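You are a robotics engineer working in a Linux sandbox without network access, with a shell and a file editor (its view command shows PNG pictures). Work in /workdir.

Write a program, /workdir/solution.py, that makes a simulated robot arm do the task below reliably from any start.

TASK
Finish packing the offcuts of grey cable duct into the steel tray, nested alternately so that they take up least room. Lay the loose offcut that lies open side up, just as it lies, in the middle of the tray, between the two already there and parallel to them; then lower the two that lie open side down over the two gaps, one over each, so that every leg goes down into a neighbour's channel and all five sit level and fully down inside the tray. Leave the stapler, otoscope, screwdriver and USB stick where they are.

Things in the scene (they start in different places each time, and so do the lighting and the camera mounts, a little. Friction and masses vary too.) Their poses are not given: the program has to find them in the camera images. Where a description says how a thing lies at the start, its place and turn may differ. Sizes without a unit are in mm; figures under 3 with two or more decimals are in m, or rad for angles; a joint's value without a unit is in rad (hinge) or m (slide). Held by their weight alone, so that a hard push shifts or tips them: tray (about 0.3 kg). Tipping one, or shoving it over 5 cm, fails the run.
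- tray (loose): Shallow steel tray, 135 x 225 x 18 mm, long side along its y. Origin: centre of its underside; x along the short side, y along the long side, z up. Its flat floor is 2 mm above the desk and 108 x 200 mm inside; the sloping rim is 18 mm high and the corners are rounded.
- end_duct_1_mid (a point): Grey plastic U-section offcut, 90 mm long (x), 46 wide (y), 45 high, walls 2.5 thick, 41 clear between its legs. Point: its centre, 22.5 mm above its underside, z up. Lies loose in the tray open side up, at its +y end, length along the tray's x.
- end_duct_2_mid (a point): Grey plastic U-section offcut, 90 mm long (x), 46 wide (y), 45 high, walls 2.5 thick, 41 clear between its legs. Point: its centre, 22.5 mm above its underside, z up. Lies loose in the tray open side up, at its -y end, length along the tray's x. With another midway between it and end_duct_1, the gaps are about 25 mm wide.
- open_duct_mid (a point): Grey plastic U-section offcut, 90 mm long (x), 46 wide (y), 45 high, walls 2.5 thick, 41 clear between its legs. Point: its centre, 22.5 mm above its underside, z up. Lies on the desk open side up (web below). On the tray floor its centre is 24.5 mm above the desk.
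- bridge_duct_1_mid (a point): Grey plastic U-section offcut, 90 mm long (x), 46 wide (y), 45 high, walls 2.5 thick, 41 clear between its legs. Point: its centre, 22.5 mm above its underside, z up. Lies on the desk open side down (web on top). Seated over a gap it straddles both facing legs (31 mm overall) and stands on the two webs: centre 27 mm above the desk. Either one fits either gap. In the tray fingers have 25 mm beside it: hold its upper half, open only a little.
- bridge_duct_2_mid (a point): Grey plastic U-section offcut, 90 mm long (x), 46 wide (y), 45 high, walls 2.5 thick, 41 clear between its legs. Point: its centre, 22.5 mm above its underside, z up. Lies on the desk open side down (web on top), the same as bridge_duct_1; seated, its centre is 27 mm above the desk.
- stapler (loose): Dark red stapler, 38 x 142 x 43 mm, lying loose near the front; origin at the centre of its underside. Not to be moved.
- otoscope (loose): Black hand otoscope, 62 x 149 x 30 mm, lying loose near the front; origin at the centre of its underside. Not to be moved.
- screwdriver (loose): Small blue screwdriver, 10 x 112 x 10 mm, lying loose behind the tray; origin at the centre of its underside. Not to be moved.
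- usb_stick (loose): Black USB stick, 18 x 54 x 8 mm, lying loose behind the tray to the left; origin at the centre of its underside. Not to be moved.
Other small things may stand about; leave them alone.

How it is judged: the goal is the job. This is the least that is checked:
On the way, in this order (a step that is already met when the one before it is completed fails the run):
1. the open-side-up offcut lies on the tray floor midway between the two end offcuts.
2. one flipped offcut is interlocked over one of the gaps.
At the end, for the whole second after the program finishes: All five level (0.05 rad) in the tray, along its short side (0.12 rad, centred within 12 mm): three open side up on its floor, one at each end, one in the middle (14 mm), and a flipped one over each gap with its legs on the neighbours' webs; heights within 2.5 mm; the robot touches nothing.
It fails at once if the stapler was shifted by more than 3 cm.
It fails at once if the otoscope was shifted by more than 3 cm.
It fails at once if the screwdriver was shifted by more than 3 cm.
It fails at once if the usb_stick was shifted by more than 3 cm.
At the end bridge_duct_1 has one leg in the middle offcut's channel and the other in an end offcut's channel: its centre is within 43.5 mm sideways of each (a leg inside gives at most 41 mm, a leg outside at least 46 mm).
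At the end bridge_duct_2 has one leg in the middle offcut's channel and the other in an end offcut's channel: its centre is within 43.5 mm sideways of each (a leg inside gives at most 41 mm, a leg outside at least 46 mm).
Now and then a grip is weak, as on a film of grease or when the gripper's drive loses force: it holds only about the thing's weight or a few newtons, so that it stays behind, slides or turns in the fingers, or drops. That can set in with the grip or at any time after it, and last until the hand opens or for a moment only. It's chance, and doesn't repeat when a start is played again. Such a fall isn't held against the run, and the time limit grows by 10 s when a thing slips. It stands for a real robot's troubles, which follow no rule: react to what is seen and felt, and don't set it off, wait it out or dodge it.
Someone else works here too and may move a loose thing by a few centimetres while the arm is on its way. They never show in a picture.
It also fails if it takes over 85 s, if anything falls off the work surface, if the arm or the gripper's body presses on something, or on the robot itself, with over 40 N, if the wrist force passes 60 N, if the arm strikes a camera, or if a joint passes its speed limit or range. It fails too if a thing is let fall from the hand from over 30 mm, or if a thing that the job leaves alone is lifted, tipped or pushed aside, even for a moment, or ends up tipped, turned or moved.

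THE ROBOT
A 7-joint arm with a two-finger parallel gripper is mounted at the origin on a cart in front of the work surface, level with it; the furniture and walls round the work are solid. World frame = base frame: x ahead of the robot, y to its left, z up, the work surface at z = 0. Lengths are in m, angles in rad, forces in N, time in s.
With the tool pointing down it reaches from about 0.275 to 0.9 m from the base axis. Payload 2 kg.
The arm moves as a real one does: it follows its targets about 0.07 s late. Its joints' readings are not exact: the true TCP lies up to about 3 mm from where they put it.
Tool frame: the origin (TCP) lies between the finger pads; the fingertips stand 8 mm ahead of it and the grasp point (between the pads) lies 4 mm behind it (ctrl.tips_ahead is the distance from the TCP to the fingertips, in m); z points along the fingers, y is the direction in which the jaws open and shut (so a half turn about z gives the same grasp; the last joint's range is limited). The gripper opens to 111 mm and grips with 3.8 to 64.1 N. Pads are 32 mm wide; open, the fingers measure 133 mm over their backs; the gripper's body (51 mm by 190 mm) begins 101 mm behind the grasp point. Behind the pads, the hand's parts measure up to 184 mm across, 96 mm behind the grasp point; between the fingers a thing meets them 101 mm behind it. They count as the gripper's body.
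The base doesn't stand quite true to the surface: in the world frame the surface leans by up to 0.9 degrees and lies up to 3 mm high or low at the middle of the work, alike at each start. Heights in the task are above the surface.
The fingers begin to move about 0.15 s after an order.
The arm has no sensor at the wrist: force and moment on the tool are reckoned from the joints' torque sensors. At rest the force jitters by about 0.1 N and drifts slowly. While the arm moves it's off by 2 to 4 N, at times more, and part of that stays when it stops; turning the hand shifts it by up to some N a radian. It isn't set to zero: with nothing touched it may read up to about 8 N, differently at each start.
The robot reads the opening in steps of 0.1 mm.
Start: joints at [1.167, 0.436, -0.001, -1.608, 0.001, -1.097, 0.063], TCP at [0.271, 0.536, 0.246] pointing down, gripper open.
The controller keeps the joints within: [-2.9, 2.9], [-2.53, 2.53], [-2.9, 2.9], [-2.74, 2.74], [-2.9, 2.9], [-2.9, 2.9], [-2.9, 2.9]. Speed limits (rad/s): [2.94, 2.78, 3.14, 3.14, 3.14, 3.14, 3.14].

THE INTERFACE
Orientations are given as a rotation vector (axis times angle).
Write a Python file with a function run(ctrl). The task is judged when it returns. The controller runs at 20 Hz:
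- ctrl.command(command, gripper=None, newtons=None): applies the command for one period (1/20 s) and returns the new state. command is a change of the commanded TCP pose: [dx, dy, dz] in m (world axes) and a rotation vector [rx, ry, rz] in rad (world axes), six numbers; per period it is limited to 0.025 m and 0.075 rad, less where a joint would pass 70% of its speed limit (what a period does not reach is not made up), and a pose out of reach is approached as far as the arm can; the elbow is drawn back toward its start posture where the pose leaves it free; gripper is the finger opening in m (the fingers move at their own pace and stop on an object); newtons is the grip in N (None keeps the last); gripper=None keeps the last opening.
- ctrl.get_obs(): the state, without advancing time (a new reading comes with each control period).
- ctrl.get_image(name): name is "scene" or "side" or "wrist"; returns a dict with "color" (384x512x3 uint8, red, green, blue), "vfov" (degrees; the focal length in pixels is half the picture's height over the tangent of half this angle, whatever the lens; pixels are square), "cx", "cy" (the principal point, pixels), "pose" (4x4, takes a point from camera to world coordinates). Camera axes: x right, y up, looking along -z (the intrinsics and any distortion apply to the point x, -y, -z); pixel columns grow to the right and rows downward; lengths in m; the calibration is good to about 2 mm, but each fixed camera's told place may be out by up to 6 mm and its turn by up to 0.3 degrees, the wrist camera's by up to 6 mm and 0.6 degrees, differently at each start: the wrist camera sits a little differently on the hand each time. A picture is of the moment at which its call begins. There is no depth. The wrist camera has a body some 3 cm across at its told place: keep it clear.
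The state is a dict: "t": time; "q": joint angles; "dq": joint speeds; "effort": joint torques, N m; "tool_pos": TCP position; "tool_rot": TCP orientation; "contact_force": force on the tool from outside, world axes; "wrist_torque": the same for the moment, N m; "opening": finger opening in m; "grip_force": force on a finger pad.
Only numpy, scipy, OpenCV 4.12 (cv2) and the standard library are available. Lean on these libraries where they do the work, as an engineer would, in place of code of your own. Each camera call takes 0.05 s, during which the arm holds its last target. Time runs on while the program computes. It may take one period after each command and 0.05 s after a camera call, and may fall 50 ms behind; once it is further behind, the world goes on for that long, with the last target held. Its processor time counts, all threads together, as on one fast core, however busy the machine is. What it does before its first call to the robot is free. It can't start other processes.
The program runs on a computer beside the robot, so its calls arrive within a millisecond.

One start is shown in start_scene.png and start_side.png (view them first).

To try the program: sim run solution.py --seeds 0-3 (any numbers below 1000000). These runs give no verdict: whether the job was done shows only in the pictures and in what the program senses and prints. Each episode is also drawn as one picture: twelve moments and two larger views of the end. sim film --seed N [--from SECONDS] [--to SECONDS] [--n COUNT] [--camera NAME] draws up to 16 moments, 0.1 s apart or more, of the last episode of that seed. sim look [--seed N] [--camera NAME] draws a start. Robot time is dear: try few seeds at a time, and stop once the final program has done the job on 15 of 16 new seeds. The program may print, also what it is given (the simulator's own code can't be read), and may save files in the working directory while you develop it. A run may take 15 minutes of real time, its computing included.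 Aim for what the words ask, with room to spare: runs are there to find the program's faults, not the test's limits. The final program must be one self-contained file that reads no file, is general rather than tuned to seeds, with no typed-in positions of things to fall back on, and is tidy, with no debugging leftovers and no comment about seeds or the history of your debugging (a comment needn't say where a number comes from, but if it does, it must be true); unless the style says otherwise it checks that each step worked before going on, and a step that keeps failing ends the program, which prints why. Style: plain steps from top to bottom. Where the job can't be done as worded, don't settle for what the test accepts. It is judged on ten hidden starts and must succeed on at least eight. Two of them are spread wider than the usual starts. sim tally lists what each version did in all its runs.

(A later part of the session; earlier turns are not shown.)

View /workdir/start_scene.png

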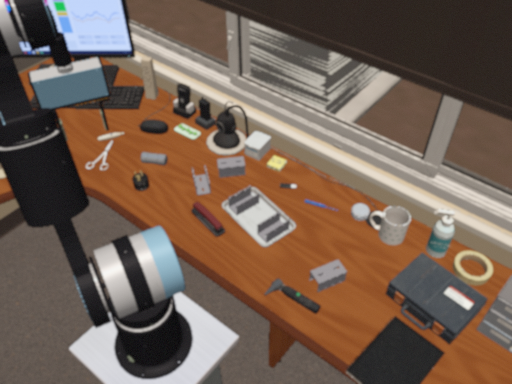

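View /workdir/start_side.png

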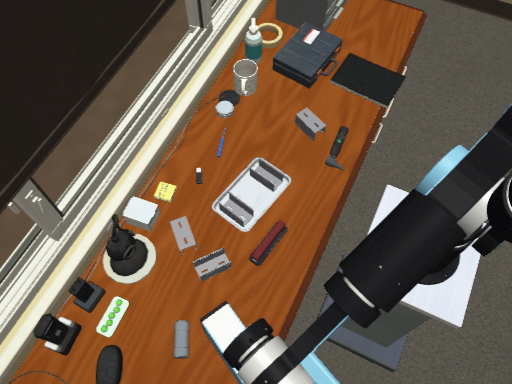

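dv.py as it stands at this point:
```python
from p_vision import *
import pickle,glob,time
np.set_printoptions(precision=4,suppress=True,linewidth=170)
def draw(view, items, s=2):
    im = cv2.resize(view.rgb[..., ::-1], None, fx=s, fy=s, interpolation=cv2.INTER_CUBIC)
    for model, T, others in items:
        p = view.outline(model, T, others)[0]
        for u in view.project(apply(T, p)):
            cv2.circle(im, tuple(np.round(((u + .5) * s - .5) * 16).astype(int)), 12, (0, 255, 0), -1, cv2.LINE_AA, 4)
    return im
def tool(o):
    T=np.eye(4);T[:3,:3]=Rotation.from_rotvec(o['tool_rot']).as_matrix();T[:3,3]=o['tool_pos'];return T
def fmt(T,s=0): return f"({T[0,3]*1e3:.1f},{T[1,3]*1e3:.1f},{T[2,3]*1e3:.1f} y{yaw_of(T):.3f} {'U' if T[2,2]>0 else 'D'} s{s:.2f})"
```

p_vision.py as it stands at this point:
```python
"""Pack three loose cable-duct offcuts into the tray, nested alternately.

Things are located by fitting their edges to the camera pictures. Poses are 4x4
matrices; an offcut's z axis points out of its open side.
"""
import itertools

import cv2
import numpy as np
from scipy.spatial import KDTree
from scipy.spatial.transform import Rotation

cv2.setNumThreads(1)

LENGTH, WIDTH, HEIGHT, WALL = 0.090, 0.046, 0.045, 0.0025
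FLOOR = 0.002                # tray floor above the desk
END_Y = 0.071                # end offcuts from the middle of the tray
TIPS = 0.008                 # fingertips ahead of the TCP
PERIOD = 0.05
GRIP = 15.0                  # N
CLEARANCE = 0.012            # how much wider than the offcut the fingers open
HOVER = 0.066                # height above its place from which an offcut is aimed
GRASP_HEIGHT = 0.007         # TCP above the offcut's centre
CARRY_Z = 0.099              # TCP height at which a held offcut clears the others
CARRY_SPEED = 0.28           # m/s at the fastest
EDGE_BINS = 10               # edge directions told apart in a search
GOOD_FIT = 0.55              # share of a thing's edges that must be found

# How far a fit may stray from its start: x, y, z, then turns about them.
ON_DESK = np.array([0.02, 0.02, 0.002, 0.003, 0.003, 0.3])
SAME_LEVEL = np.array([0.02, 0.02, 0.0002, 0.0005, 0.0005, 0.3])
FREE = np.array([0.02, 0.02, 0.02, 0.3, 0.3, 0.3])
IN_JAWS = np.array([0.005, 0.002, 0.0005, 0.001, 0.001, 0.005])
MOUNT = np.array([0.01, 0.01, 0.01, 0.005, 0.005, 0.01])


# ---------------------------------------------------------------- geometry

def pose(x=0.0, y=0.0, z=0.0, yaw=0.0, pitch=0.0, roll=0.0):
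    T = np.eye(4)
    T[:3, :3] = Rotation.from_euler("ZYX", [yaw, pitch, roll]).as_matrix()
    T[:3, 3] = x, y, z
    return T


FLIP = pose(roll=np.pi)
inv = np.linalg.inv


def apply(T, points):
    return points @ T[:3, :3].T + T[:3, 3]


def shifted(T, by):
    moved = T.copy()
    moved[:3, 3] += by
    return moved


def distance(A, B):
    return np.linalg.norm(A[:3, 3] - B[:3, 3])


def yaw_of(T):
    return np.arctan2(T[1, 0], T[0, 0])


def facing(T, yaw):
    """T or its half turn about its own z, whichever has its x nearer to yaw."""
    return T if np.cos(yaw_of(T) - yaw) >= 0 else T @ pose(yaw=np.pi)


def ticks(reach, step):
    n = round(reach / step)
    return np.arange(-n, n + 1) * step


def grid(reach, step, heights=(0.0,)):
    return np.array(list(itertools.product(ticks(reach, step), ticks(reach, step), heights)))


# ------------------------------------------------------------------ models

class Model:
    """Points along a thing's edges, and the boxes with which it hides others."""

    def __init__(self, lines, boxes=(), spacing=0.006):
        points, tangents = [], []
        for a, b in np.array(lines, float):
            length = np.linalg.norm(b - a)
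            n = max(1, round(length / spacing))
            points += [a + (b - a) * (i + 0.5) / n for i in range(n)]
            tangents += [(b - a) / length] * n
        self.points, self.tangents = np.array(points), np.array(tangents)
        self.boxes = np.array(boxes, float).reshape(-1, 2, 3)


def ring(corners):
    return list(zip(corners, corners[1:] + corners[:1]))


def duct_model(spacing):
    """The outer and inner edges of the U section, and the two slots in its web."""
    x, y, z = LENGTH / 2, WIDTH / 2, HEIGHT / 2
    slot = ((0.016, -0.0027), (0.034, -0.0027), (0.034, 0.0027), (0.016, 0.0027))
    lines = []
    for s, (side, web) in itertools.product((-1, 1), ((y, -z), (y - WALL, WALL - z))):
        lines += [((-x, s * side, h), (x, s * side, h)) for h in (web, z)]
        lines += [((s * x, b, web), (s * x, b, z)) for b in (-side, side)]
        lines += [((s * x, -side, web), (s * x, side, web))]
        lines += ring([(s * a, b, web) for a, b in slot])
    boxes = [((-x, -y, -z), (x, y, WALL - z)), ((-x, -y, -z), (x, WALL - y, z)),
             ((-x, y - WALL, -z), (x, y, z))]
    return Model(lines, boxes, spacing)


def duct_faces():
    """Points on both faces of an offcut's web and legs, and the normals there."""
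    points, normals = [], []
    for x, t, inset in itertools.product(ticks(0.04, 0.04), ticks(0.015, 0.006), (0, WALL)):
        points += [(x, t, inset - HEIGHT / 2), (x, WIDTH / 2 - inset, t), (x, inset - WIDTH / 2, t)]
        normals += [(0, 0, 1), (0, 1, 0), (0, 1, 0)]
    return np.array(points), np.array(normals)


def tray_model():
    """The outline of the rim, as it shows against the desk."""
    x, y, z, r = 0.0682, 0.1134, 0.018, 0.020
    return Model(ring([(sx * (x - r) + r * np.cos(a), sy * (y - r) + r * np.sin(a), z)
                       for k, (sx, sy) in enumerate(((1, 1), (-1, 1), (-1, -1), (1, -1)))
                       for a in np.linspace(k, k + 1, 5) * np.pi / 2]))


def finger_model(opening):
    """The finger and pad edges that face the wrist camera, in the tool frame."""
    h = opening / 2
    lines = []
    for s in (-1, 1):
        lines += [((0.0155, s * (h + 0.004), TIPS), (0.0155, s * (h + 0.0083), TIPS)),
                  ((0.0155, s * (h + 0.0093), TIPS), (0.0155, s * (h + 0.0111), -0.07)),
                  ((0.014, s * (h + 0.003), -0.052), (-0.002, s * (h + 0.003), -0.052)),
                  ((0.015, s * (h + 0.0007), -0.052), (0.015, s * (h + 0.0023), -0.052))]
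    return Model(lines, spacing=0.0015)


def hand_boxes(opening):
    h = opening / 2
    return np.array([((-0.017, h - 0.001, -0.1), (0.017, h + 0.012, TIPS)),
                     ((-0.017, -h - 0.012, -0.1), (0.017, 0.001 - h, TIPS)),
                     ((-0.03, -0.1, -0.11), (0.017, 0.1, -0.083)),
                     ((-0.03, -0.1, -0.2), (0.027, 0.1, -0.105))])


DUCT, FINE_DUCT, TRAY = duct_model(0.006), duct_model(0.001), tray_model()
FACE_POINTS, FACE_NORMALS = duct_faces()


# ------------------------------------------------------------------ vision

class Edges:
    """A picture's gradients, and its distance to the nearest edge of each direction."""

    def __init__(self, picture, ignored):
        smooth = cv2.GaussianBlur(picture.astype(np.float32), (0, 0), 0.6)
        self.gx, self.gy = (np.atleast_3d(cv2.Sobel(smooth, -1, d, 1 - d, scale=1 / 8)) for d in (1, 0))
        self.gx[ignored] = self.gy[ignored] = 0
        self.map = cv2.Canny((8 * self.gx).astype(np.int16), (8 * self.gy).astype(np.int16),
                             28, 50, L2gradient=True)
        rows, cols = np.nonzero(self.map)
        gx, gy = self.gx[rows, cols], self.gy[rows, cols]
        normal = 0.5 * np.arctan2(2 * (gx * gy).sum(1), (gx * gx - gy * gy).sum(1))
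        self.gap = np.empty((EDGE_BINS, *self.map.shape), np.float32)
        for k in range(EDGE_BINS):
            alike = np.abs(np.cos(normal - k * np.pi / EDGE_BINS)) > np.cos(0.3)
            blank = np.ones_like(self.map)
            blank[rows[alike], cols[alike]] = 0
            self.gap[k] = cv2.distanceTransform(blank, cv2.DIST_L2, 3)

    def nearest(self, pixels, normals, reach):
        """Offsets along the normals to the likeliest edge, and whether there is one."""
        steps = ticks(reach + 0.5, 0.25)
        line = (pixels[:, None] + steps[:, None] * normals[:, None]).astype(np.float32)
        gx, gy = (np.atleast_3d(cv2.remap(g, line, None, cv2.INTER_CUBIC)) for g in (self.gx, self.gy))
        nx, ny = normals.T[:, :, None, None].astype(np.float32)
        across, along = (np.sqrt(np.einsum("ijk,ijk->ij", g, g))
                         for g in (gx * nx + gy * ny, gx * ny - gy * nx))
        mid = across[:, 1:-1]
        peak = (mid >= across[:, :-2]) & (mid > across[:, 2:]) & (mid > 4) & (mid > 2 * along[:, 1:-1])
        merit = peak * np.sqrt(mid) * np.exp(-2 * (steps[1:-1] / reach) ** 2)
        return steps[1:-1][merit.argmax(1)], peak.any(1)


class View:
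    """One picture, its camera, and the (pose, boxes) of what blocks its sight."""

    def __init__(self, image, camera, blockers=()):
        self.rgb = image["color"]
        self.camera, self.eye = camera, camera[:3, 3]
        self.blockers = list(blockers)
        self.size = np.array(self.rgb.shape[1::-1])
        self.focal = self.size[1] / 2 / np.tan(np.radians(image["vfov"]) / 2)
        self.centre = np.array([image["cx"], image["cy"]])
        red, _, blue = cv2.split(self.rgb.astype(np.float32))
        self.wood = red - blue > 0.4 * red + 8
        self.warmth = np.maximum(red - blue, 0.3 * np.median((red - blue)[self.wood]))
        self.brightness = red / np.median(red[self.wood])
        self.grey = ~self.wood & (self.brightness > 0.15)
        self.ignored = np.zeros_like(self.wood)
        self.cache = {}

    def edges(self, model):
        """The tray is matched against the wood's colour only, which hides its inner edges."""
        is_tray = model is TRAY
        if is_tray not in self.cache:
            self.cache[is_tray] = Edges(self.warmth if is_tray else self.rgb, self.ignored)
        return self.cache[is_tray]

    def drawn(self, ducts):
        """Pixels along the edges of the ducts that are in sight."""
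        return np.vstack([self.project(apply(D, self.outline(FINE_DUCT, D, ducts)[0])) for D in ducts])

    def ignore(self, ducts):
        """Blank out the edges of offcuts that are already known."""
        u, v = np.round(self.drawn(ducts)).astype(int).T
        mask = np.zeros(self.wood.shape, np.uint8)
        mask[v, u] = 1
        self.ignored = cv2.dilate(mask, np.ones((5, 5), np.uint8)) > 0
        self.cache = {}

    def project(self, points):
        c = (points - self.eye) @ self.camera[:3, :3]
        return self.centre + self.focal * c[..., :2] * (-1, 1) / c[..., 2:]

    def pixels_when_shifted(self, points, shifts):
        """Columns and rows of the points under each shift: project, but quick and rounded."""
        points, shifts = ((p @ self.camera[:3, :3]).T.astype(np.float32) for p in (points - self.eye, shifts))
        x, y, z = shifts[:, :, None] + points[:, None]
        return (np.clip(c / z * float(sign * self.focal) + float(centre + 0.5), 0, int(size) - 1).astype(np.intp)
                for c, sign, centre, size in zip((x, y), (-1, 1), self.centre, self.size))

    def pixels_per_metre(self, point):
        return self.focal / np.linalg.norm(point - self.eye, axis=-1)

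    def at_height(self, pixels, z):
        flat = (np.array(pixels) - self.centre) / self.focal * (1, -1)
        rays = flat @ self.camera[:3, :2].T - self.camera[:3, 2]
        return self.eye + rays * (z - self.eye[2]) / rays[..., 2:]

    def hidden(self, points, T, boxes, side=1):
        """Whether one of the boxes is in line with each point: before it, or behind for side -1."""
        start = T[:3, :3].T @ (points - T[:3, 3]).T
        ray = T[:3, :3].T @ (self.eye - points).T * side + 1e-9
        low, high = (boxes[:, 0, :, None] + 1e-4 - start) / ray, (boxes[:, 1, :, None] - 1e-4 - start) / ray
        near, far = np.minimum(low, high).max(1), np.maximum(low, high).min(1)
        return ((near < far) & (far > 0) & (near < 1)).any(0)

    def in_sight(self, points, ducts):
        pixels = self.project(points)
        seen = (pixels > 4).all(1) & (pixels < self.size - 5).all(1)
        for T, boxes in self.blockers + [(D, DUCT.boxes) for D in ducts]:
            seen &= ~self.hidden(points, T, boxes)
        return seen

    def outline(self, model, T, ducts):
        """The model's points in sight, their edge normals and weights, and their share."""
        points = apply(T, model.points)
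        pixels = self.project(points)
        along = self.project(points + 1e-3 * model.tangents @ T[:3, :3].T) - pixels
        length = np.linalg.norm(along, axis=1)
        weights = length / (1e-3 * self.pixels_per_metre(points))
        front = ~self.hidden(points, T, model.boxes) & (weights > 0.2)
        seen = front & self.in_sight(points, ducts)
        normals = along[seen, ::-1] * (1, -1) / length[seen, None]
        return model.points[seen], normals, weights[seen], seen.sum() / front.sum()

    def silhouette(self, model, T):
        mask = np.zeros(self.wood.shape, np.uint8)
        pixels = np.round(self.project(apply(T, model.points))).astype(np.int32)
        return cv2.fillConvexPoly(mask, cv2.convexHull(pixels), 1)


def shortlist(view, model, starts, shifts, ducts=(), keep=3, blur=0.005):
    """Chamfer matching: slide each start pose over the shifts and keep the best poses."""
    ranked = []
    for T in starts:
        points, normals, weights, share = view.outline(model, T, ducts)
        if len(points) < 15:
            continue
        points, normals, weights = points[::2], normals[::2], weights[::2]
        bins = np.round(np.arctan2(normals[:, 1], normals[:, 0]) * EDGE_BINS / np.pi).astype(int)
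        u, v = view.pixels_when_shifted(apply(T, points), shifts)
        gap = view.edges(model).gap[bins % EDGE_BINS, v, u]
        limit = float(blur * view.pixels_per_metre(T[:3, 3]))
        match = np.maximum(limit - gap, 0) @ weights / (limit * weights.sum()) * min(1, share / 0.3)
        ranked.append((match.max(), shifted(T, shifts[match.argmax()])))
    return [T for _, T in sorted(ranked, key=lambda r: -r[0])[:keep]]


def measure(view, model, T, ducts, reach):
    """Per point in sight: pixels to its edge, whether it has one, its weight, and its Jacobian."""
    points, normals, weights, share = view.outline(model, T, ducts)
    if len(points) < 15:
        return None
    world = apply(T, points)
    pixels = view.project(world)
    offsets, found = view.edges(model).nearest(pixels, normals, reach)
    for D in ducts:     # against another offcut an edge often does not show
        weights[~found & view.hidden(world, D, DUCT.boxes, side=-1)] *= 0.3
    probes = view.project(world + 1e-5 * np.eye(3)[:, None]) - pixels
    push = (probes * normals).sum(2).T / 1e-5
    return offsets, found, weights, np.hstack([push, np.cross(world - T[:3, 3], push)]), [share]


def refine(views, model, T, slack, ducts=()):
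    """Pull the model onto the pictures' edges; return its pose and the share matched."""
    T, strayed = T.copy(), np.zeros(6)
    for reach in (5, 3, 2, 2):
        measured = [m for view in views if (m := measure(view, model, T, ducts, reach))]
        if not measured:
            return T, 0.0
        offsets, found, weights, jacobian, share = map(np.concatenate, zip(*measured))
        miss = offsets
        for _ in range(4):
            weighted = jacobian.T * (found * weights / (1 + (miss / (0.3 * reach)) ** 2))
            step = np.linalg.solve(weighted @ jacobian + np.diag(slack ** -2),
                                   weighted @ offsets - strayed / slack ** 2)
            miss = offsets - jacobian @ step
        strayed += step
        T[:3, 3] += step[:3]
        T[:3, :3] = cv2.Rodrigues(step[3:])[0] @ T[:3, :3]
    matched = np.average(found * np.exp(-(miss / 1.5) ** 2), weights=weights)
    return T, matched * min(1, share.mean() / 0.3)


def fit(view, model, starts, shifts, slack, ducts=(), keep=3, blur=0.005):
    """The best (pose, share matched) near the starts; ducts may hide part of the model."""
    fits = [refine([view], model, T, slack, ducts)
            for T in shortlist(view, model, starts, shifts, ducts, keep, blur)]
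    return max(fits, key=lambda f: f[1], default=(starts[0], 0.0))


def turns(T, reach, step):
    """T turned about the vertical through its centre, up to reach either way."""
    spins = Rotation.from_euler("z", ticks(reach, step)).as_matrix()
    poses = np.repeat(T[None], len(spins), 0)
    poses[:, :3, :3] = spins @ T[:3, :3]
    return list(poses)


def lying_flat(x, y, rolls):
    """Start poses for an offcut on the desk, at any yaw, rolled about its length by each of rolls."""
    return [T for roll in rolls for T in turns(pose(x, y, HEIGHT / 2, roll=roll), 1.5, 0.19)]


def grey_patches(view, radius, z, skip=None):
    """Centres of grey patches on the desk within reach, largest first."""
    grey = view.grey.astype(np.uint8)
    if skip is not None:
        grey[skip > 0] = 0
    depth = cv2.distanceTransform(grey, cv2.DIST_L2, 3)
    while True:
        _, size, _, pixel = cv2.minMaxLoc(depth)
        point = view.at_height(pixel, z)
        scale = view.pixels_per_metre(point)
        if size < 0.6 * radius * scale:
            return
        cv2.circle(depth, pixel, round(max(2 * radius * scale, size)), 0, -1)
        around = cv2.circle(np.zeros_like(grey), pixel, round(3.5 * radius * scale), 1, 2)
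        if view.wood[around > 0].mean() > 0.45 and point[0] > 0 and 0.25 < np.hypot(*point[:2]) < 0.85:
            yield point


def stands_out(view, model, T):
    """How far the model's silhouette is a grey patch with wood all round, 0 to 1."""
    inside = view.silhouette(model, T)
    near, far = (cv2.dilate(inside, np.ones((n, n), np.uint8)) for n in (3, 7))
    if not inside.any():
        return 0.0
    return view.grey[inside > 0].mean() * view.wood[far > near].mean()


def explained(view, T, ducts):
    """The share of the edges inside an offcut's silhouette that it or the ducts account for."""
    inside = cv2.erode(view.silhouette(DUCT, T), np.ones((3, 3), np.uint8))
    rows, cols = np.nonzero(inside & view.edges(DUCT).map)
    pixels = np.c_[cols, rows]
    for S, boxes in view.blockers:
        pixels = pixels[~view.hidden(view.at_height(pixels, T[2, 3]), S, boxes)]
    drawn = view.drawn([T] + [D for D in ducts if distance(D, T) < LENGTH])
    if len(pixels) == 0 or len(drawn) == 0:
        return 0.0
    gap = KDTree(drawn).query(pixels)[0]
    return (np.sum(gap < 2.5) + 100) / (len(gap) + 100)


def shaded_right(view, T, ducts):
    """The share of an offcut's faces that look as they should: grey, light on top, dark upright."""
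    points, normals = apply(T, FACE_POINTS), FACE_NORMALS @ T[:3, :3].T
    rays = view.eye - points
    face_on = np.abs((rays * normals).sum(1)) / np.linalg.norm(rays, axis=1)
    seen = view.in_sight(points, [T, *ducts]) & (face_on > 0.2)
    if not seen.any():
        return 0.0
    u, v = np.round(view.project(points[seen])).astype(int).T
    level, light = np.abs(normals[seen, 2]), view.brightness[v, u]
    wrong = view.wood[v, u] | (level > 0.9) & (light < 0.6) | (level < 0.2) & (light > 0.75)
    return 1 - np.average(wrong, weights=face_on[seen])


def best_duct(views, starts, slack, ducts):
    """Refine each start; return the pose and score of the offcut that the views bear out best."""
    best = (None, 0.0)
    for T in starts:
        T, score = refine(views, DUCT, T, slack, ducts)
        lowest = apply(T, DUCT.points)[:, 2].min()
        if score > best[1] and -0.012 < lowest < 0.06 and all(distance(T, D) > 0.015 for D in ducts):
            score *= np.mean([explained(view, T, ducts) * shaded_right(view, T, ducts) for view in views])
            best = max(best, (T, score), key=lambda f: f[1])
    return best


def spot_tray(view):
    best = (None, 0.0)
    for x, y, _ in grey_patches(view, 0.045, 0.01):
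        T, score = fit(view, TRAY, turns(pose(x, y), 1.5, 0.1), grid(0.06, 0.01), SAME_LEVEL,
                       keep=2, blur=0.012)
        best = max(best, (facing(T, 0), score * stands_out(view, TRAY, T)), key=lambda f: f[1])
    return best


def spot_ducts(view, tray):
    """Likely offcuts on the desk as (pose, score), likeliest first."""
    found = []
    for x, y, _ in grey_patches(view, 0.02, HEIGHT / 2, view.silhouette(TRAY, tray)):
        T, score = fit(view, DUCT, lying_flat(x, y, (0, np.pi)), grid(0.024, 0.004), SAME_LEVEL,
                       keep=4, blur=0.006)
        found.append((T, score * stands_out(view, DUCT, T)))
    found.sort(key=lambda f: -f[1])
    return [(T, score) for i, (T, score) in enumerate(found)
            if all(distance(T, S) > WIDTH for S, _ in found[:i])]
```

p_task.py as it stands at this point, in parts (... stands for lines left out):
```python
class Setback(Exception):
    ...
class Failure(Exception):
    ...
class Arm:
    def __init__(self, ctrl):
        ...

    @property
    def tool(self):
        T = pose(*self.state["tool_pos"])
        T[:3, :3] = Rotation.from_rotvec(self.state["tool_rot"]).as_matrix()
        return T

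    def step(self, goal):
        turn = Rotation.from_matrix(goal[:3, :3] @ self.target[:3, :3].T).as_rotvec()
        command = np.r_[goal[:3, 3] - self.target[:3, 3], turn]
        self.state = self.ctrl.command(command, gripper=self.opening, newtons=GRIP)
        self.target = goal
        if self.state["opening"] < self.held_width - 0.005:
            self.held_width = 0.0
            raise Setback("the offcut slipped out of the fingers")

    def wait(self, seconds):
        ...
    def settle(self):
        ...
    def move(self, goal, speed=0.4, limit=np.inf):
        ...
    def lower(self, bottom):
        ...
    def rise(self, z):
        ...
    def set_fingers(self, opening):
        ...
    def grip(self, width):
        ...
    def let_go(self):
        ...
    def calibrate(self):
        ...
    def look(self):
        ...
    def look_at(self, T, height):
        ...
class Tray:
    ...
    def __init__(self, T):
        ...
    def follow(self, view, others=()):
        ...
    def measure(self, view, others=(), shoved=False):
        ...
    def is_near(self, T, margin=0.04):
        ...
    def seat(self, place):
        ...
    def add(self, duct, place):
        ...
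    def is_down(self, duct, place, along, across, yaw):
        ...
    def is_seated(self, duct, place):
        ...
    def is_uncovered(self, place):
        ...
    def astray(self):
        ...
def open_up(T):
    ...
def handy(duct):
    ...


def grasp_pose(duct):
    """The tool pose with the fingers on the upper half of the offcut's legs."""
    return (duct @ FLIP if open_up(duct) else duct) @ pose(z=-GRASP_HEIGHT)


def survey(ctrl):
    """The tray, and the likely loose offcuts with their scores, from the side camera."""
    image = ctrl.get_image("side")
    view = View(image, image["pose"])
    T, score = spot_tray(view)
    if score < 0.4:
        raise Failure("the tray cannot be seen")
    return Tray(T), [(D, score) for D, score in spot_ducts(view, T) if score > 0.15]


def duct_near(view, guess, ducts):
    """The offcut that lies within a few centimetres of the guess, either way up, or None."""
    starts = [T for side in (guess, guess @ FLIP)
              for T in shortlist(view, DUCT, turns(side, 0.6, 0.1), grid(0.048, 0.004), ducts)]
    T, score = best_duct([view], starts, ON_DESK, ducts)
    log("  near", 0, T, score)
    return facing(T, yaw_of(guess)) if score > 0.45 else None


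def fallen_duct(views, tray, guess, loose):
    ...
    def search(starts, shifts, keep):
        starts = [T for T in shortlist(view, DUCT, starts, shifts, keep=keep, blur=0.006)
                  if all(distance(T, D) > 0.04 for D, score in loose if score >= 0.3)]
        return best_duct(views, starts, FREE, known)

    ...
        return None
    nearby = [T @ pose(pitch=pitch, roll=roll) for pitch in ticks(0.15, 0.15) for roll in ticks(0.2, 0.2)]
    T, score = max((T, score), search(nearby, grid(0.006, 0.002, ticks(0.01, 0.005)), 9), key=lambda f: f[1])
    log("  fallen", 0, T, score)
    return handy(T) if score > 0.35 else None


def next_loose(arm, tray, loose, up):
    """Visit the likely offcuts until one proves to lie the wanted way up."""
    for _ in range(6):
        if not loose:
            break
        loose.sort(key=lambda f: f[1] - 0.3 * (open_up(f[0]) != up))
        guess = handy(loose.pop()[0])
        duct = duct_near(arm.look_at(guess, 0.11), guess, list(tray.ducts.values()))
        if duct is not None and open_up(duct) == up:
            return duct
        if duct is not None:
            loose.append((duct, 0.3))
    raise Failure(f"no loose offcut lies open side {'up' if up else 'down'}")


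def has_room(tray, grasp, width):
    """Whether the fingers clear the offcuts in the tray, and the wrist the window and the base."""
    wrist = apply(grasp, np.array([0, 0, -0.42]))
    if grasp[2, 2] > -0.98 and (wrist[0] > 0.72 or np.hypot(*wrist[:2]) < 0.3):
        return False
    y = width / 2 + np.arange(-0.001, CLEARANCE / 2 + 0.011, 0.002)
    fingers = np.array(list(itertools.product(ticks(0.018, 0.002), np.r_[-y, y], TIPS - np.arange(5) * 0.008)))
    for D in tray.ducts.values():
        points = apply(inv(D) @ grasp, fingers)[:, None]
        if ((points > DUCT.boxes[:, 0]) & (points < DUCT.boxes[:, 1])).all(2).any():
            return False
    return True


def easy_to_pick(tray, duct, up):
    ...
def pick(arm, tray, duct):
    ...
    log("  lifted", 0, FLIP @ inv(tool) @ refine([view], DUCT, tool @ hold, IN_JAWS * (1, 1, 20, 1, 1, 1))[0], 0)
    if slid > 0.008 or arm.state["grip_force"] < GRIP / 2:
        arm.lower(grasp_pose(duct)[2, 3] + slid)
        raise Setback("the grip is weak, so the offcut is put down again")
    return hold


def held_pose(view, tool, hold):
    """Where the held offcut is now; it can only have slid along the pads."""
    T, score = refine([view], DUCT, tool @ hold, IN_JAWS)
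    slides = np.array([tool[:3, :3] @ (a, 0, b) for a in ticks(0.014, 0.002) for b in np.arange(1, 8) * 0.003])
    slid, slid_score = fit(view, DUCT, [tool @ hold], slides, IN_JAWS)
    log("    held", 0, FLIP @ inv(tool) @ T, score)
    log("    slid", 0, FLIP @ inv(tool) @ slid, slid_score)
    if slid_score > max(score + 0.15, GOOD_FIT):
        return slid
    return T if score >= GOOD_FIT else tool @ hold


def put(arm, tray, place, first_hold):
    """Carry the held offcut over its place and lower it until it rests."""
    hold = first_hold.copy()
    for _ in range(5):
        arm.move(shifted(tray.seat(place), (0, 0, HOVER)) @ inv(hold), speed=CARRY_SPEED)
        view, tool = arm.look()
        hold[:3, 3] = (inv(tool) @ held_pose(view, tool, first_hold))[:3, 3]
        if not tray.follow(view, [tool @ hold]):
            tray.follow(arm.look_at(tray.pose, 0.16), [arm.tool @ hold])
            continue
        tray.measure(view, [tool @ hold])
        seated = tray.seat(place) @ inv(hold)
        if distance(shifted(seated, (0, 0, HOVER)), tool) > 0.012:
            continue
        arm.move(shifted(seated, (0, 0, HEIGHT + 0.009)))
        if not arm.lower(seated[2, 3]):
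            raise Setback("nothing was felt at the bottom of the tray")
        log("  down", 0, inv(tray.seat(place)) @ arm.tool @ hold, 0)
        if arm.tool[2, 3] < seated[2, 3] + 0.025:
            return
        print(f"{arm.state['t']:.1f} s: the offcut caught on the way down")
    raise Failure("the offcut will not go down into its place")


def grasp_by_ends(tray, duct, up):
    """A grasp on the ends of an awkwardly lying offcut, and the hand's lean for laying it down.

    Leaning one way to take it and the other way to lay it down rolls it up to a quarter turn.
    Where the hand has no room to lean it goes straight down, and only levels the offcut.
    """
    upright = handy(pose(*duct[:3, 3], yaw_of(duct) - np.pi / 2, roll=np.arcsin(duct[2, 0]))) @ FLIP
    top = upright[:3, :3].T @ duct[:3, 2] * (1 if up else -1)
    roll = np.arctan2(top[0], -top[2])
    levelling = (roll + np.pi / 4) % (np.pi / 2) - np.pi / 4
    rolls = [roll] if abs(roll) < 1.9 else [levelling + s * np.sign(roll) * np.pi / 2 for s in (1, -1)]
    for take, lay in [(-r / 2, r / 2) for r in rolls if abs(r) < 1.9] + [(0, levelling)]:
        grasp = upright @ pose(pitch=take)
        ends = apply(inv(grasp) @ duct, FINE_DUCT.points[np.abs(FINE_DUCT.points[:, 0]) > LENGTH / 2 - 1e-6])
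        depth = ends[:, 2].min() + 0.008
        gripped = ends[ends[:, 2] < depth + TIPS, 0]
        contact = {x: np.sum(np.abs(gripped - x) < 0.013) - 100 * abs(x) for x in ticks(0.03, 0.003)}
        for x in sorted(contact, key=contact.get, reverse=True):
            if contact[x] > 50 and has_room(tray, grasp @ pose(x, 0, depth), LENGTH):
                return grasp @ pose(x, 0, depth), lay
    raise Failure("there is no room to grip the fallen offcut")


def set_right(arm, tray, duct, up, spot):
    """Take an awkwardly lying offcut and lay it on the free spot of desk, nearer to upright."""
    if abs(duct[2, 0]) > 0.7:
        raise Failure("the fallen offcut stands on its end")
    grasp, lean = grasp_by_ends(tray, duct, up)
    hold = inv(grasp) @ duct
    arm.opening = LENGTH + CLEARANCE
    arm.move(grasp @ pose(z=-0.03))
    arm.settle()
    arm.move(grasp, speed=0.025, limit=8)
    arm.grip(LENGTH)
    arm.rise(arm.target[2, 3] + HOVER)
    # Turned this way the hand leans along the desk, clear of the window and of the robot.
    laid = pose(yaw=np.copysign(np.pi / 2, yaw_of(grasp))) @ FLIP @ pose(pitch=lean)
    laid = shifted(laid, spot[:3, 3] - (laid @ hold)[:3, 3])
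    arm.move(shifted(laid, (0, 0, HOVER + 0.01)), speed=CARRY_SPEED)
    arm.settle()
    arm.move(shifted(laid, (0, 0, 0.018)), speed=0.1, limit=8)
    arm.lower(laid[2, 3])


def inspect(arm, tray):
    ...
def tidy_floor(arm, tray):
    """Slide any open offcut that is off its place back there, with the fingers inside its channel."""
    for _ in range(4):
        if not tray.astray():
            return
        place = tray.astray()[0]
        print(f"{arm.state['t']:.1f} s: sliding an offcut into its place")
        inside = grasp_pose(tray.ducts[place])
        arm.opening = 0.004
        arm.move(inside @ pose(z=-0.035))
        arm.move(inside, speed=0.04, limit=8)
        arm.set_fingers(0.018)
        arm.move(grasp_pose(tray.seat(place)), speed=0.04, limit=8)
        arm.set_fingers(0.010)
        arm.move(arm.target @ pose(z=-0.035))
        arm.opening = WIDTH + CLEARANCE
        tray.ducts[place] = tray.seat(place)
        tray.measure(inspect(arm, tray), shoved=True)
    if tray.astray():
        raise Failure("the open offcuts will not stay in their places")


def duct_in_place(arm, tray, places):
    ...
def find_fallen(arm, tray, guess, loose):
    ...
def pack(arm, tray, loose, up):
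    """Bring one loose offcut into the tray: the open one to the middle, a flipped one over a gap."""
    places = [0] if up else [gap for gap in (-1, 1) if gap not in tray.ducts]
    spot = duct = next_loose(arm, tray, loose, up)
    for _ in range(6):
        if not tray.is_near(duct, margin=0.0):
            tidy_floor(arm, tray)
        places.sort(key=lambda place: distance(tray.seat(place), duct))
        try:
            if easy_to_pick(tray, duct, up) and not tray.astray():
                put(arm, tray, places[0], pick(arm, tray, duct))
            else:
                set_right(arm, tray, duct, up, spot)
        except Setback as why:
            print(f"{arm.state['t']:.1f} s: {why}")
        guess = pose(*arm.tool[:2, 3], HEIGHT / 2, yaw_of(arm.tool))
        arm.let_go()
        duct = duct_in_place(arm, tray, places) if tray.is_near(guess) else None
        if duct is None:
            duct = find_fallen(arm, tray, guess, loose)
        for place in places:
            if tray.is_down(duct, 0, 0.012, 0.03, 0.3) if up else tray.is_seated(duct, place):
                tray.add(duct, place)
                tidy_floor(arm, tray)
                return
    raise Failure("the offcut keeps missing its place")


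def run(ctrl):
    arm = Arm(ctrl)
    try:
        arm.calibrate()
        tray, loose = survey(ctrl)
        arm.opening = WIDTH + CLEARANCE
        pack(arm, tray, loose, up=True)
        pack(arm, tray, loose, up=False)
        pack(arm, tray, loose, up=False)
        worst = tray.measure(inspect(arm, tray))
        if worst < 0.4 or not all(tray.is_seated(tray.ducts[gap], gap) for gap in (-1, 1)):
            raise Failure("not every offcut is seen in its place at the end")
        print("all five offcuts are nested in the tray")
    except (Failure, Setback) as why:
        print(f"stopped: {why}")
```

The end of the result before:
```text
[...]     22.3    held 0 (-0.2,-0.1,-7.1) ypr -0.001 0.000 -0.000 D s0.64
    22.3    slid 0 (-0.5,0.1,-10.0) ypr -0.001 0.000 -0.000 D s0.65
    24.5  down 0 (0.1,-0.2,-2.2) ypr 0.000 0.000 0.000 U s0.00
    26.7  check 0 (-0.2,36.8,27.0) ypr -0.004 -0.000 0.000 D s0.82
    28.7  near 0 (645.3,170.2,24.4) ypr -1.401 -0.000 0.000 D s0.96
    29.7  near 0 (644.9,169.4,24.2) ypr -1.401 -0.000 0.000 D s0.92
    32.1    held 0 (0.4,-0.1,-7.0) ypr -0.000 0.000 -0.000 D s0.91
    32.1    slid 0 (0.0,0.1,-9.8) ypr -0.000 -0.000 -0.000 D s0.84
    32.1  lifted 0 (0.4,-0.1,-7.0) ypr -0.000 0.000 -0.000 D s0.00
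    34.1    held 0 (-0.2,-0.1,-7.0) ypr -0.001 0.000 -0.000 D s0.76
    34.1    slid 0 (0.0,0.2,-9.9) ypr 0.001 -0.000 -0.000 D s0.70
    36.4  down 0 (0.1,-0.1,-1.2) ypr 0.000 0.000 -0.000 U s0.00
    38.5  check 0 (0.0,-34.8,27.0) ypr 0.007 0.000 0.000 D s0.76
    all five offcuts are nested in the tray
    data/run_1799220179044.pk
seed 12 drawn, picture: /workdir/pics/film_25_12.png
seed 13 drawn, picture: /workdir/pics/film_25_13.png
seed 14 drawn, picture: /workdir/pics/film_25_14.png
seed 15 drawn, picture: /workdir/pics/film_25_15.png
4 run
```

```bash
cd /workdir; python3 - <<'E'
from dv import *
ims,tr=pickle.load(open('data/run_1799220179044.pk','rb'))
for c,g,o in tr:
    if 12.7<o['t']<14.4: print(round(o['t'],2),(o['tool_pos']*1e3).round(1),round(o['opening']*1e3,1),round(o['grip_force'],1),o['contact_force'].round(1))
E
```

View /workdir/pics/film_25_15.png

```text
12.75 [501.1 146.5  38.2] 46.0 15.0 [ 0.9 -3.9  1.7]
12.8 [501.1 146.5  37.8] 46.0 15.0 [ 1.  -3.7  1.5]
12.85 [501.2 146.6  37.3] 46.0 15.0 [ 1.1 -4.1  1.5]
12.9 [501.2 146.6  36.8] 46.0 15.0 [ 1.  -3.8  1.6]
12.95 [501.1 146.6  36.3] 46.0 15.0 [ 0.9 -3.8  1.6]
13.0 [501.1 146.6  35.7] 46.0 15.0 [ 1.1 -3.8  1.5]
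13.05 [501.  146.6  35.2] 46.0 15.0 [ 1.  -3.6  1.7]
13.1 [501.  146.6  34.6] 46.0 15.0 [ 1.3 -3.7  1.9]
13.15 [501.  146.6  34.1] 46.0 15.0 [ 1.1 -3.5  1.9]
13.2 [501.  146.6  33.5] 46.0 15.0 [ 1.1 -3.7  1.9]
13.25 [501.  146.6  33. ] 46.0 15.0 [ 1.2 -4.1  2. ]
13.3 [501.  146.6  32.6] 46.0 15.0 [ 1.2 -4.   3.8]
13.35 [501.1 146.5  32.2] 46.0 15.0 [ 0.9 -4.4  3.8]
13.4 [501.2 146.5  31.7] 46.0 15.0 [ 0.7 -3.9  3.9]
13.45 [501.2 146.5  31.2] 46.0 15.0 [ 1.1 -4.   3.9]
13.5 [501.2 146.5  30.7] 46.0 15.0 [ 1.  -3.6  3.7]
13.55 [501.2 146.5  30.2] 46.0 15.0 [ 1.1 -3.4  3.8]
13.6 [501.1 146.5  29.6] 46.0 15.0 [ 1.1 -3.6  3.9]
13.65 [501.1 146.5  29.1] 46.0 15.0 [ 0.7 -3.4  3.8]
13.7 [501.1 146.5  28.6] 46.0 15.0 [ 0.4 -3.7  3.7]
13.75 [501.1 146.5  28.1] 46.0 15.0 [ 0.6 -3.6  3.7]
13.8 [501.1 146.5  27.6] 46.0 15.0 [ 0.9 -3.6  3.6]
13.85 [501.1 146.5  27.1] 46.0 15.0 [ 0.7 -3.6  3.4]
13.9 [501.1 146.5  26.6] 46.0 15.0 [ 0.5 -3.5  3.2]
13.95 [501.1 146.5  26.1] 46.0 15.0 [ 0.5 -3.3  3.1]
14.0 [501.  146.5  25.6] 46.0 15.0 [ 0.5 -3.3  3.3]
14.05 [501.  146.5  25.1] 46.0 15.0 [ 0.6 -3.   3.1]
14.1 [501.  146.5  24.8] 46.0 15.0 [ 0.5 -3.   2.8]
14.15 [501.  146.5  24.7] 46.0 15.0 [ 0.5 -2.9  2.6]
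14.2 [500.9 146.5  24.7] 51.9 0.0 [ 0.4 -3.3  1.6]
14.25 [500.8 146.4  24.7] 55.9 0.0 [ 0.3 -3.5  1.6]
14.3 [500.8 146.3  24.6] 57.2 0.0 [ 0.2 -3.5  1.5]
14.35 [500.8 146.3  24.6] 57.7 0.0 [ 0.2 -3.4  1.5]
```

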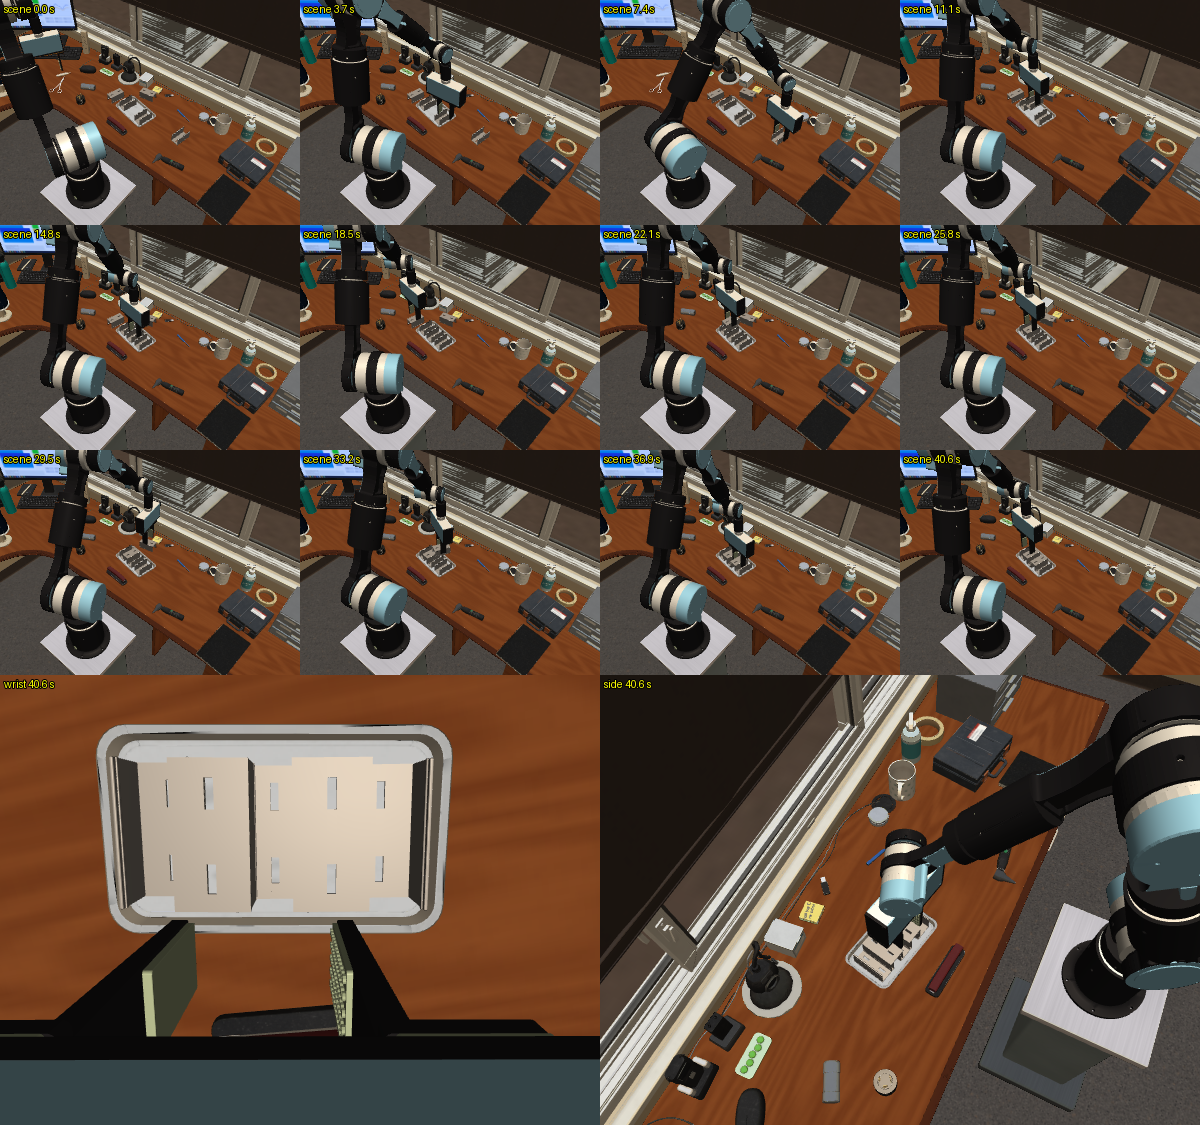

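```bash
cd /workdir; python3 - <<'E'
s=open('/workdir/p_vision.py').read()
def rep(a,b):
    global s
    assert a in s, a
    s=s.replace(a,b)
rep("red, _, blue = cv2.split","red, green, blue = cv2.split")
rep("self.grey = ~self.wood & (self.brightness > 0.15)","self.grey = ~self.wood & (self.brightness > 0.15) & (1.7 * green < red + blue + 10)")
a=s.index('def spot_ducts')
s=s[:a]+'''def spot_ducts(views, tray):
    """Likely offcuts on the desk as (pose, score), likeliest first."""
    found = []
    for view in views:
        for x, y, _ in grey_patches(view, 0.02, HEIGHT / 2, view.silhouette(TRAY, tray)):
            T, score = fit(view, DUCT, lying_flat(x, y, (0, np.pi)), grid(0.024, 0.004), SAME_LEVEL,
                           keep=4, blur=0.006)
            found.append((T, score * stands_out(view, DUCT, T)))
    found.sort(key=lambda f: -f[1])
    return [(T, score) for i, (T, score) in enumerate(found)
            if score > 0.25 and all(distance(T, S) > WIDTH for S, _ in found[:i])]
'''
open('/workdir/p_vision.py','w').write(s)

s=open('/workdir/p_task.py').read()
a=s.index('def survey'); b=s.index('def duct_near')
s=s[:a]+'''def fixed_view(ctrl, camera):
    image = ctrl.get_image(camera)
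    return View(image, image["pose"])


def survey(ctrl):
    """The tray, and the likely loose offcuts with their scores, as a fixed camera sees them."""
    for camera in ("side", "scene"):
        view = fixed_view(ctrl, camera)
        T, score = spot_tray(view)
        if score > 0.45:
            return Tray(T), spot_ducts([view], T)
    raise Failure("the tray cannot be seen")


'''+s[b:]
a=s.index('def next_loose'); b=s.index('def has_room')
s=s[:a]+'''def next_loose(arm, tray, loose, up):
    """Visit the likely offcuts until one proves to lie the wanted way up; take it off the list."""
    visited = []

    def promise(candidate):
        T, score = candidate
        return score - 0.25 * (open_up(T) != up) - 0.3 * sum(distance(T, V) < 0.03 for V in visited)

    for _ in range(5):
        if max(map(promise, loose), default=0) < 0.45:
            loose[:] = spot_ducts([fixed_view(arm.ctrl, camera) for camera in ("side", "scene")], tray.pose)
        if not loose:
            break
        loose.sort(key=promise)
        guess = handy(loose[-1][0])
        duct = duct_near(arm.look_at(guess, 0.11), guess, list(tray.ducts.values()))
        if duct is not None and open_up(duct) == up:
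            loose.pop()
            return duct
        visited.append(guess)
    raise Failure(f"no loose offcut is found lying open side {'up' if up else 'down'}")


'''+s[b:]
rep("for D, score in loose if score >= 0.3)","for D, _ in loose)")
a=s.index('def pick('); b=s.index('def grasp_by_ends')
s=s[:a]+'''def held_pose(view, tool, hold):
    """Where the held offcut is now, if it has at most slid along the pads; otherwise None."""
    T, score = refine([view], DUCT, tool @ hold, IN_JAWS)
    slides = np.array([(x, 0, z) for x in ticks(0.014, 0.002) for z in np.arange(1, 8) * 0.003])
    slid, slid_score = fit(view, DUCT, [tool @ hold], slides @ tool[:3, :3].T, IN_JAWS)
    log("    held", 0, FLIP @ inv(tool) @ T, score)
    log("    slid", 0, FLIP @ inv(tool) @ slid, slid_score)
    if slid_score > max(score + 0.15, GOOD_FIT):
        return slid
    return T if score > 0.45 else None


def put_back(arm, spot):
    """Lower the held offcut onto the spot, a pose in which it lay before."""
    arm.rise(CARRY_Z)
    grasp = grasp_pose(spot)
    arm.move(shifted(grasp, (0, 0, arm.target[2, 3] - grasp[2, 3])), speed=CARRY_SPEED)
    arm.lower(grasp[2, 3])


def pick(arm, tray, duct):
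    """Grasp the offcut where it is now and lift it; return its pose in the tool frame."""
    for _ in range(4):
        arm.move(grasp_pose(duct) @ pose(z=-0.038))
        seen = duct_near(arm.look()[0], duct, list(tray.ducts.values()))
        if seen is None or open_up(seen) != open_up(duct):
            raise Setback("the offcut is no longer under the hand")
        moved, duct = distance(seen, duct), seen
        if moved < 0.005:
            break
    else:
        raise Setback("the offcut does not keep still")
    arm.move(grasp_pose(duct), speed=0.025 if tray.is_near(duct, margin=0.01) else 0.07, limit=8)
    arm.grip(WIDTH)
    arm.rise(max(CARRY_Z, arm.target[2, 3] + 0.05))

    hold = inv(grasp_pose(duct)) @ duct
    view, tool = arm.look()
    held = held_pose(view, tool, hold)
    if held is None or distance(held, tool @ hold) > 0.008 or arm.state["grip_force"] < GRIP / 2:
        put_back(arm, duct)
        raise Setback("the grip is poor, so the offcut is put back")
    return hold


def put(arm, tray, place, gripped):
    """Carry the held offcut over its place and lower it; return whether it came to rest there."""
    hold, catches = gripped.copy(), 0
    for _ in range(5):
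        arm.move(shifted(tray.seat(place), (0, 0, HOVER)) @ inv(hold), speed=CARRY_SPEED)
        view, tool = arm.look()
        held = held_pose(view, tool, gripped)
        if held is not None:
            hold[:3, 3] = (inv(tool) @ held)[:3, 3]
        if not tray.follow(view, [tool @ hold]):
            tray.follow(arm.look_at(tray.pose, 0.16), [arm.tool @ hold])
            continue
        tray.measure(view, [tool @ hold], shoved=catches > 0)
        seated = tray.seat(place) @ inv(hold)
        if distance(shifted(seated, (0, 0, HOVER)), tool) > 0.012:
            continue
        arm.move(shifted(seated, (0, 0, HEIGHT + 0.009)))
        if not arm.lower(seated[2, 3]):
            arm.say("no firm contact was felt at the bottom")
        log("  down", 0, inv(tray.seat(place)) @ arm.tool @ hold, 0)
        if arm.tool[2, 3] < seated[2, 3] + 0.025:
            return True
        arm.say("the offcut caught on the way down")
        catches += 1
        if catches == 2:
            break
    return False


'''+s[b:]
rep('''            if easy_to_pick(tray, duct, up) and not tray.astray():
                put(arm, tray, places[0], pick(arm, tray, duct))
            else:
                set_right(arm, tray, duct, up, spot)
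        except Setback as why:
            print(f"{arm.state['t']:.1f} s: {why}")
''','''            if not easy_to_pick(tray, duct, up) or tray.astray():
                set_right(arm, tray, duct, up, spot)
            elif not put(arm, tray, places[0], pick(arm, tray, duct)):
                put_back(arm, spot)
        except Setback as why:
            arm.say(why)
''')
rep('''print(f"{arm.state['t']:.1f} s: sliding an offcut into its place")''','''arm.say("sliding an offcut into its place")''')
rep('''    def step(self, goal):''','''    def say(self, message):
        print(f"{self.ctrl.get_obs()['t']:.1f} s: {message}")

    def step(self, goal):''')
rep('''print("all five offcuts are nested in the tray")''','''arm.say("all five offcuts are nested in the tray")''')
rep('''print(f"stopped: {why}")''','''arm.say(f"stopped: {why}")''')
open('/workdir/p_task.py','w').write(s)
E
rm -f looks.txt; for s in $(seq 100 135); do sim look --seed $s --camera side | sed 's/picture: //' >> looks.txt; done
cat > t13.py <<'E'
from dv import *
ref=pickle.load(open(sorted(glob.glob('data/ex2*'))[0],'rb'))[1][1]
A=[]
for f in open('looks.txt').read().split():
    im=dict(ref,color=cv2.imread(f)[...,::-1].copy()); v=View(im,im['pose']); T,s=spot_tray(v); D=spot_ducts([v],T)
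    print(f[-7:],round(s,2),*[f"{'U' if d[2,2]>0 else 'D'}{s:.2f}({d[0,3]:.2f},{d[1,3]:.2f})" for d,s in D])
E
OMP_NUM_THREADS=1 python3 t13.py
```

```text
k_8.png 0.91 D0.77(0.53,0.34) U0.69(0.47,0.23) D0.58(0.45,-0.26) D0.28(0.41,0.47)
k_9.png 0.84 U0.66(0.48,0.21) D0.66(0.60,-0.15) D0.60(0.44,0.41)
_10.png 0.86 D0.72(0.54,0.35) D0.65(0.43,-0.32) U0.62(0.50,0.19) U0.26(0.47,0.51)
_11.png 0.91 D0.80(0.53,0.41) D0.73(0.40,-0.25) U0.59(0.50,0.17) D0.26(0.38,0.49)
_12.png 0.83 D0.74(0.53,0.19) D0.73(0.50,-0.16) U0.71(0.43,0.30) D0.28(0.46,0.51) U0.26(0.68,-0.31)
_13.png 0.79 D0.86(0.32,0.38) D0.76(0.47,0.40) U0.57(0.50,-0.19)
_14.png 0.84 D0.80(0.37,0.30) U0.65(0.40,-0.22) D0.64(0.60,0.22) U0.26(0.49,-0.38) U0.26(0.30,-0.14)
_15.png 0.7 U0.68(0.40,-0.21) D0.67(0.41,0.36) D0.66(0.62,0.21)
_16.png 0.83 D0.72(0.53,0.36) U0.67(0.49,0.22) D0.66(0.37,-0.33) D0.26(0.41,0.45)
_17.png 0.9 D0.87(0.38,0.34) D0.66(0.39,-0.30) U0.62(0.53,0.22)
_18.png 0.93 D0.74(0.55,0.41) D0.66(0.44,0.34) U0.65(0.55,-0.11)
_19.png 0.88 D0.73(0.55,-0.21) D0.66(0.47,0.37) U0.58(0.56,0.18) U0.26(0.49,-0.40)
_20.png 0.93 D0.83(0.45,0.33) D0.81(0.55,0.32) U0.74(0.43,-0.21)
_21.png 0.79 D0.69(0.50,0.20) U0.67(0.46,-0.19) D0.59(0.40,0.26) D0.27(0.42,0.47)
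_22.png 0.92 D0.83(0.55,0.34) U0.66(0.60,0.22) D0.63(0.43,-0.33)
_23.png 0.73 D0.73(0.58,-0.12) D0.68(0.58,0.42) U0.65(0.51,0.34) D0.27(0.40,0.47)
_24.png 0.9 D0.81(0.59,0.23) D0.73(0.50,-0.21) U0.68(0.49,0.28)
_25.png 0.82 D0.80(0.51,0.35) D0.77(0.52,0.25) U0.64(0.46,-0.26) U0.25(0.47,0.53)
_26.png 0.81 D0.67(0.60,0.28) U0.62(0.43,-0.29) D0.34(0.43,0.42)
_27.png 0.73 D0.77(0.56,0.39) U0.66(0.36,0.34) D0.61(0.57,-0.18)
_28.png 0.89 D0.72(0.58,0.14) D0.71(0.55,0.31) U0.53(0.44,-0.28) D0.26(0.41,0.48)
_29.png 0.78 D0.81(0.40,0.32) D0.59(0.47,-0.25) U0.57(0.56,0.22) U0.26(0.37,-0.14) U0.25(0.47,0.52)
_30.png 0.89 D0.83(0.36,0.30) D0.67(0.57,-0.26) U0.62(0.47,0.34)
_31.png 0.95 D0.86(0.44,0.36) U0.69(0.33,-0.30) D0.68(0.61,0.26) U0.25(0.65,-0.33) U0.25(0.48,0.50)
_32.png 0.94 D0.86(0.45,0.36) U0.70(0.61,-0.18) D0.70(0.59,0.20) D0.27(0.47,0.52) U0.25(0.72,-0.31)
_33.png 0.92 D0.73(0.51,0.15) U0.68(0.50,-0.23) D0.59(0.33,0.39)
_34.png 0.88 D0.86(0.53,0.39) U0.74(0.33,0.40) D0.62(0.48,-0.27)
_35.png 0.91 D0.78(0.47,0.34) U0.58(0.57,0.24) D0.46(0.33,-0.32) D0.25(0.68,-0.30)
_36.png 0.69 D0.69(0.52,0.36) D0.68(0.40,0.28) U0.62(0.57,-0.14)
_37.png 0.69 D0.64(0.56,0.31) D0.59(0.54,-0.21) U0.58(0.34,0.28) U0.25(0.69,-0.30)
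_38.png 0.94 D0.78(0.62,0.19) D0.65(0.48,-0.29) U0.63(0.46,0.19)
_39.png 0.79 D0.83(0.46,0.25) U0.65(0.47,-0.23) D0.64(0.59,0.24) D0.26(0.43,0.47)
_40.png 0.91 D0.77(0.51,0.30) U0.58(0.48,-0.33) D0.49(0.34,0.36) U0.26(0.65,-0.32)
_41.png 0.89 D0.81(0.54,0.41) D0.75(0.53,0.28) U0.68(0.49,-0.28) U0.26(0.34,-0.17)
_42.png 0.71 D0.67(0.56,0.35) U0.67(0.52,0.24) D0.63(0.35,-0.21)
_43.png 0.93 D0.76(0.55,-0.15) D0.67(0.60,0.31) U0.56(0.34,0.41) D0.25(0.49,0.53)
```

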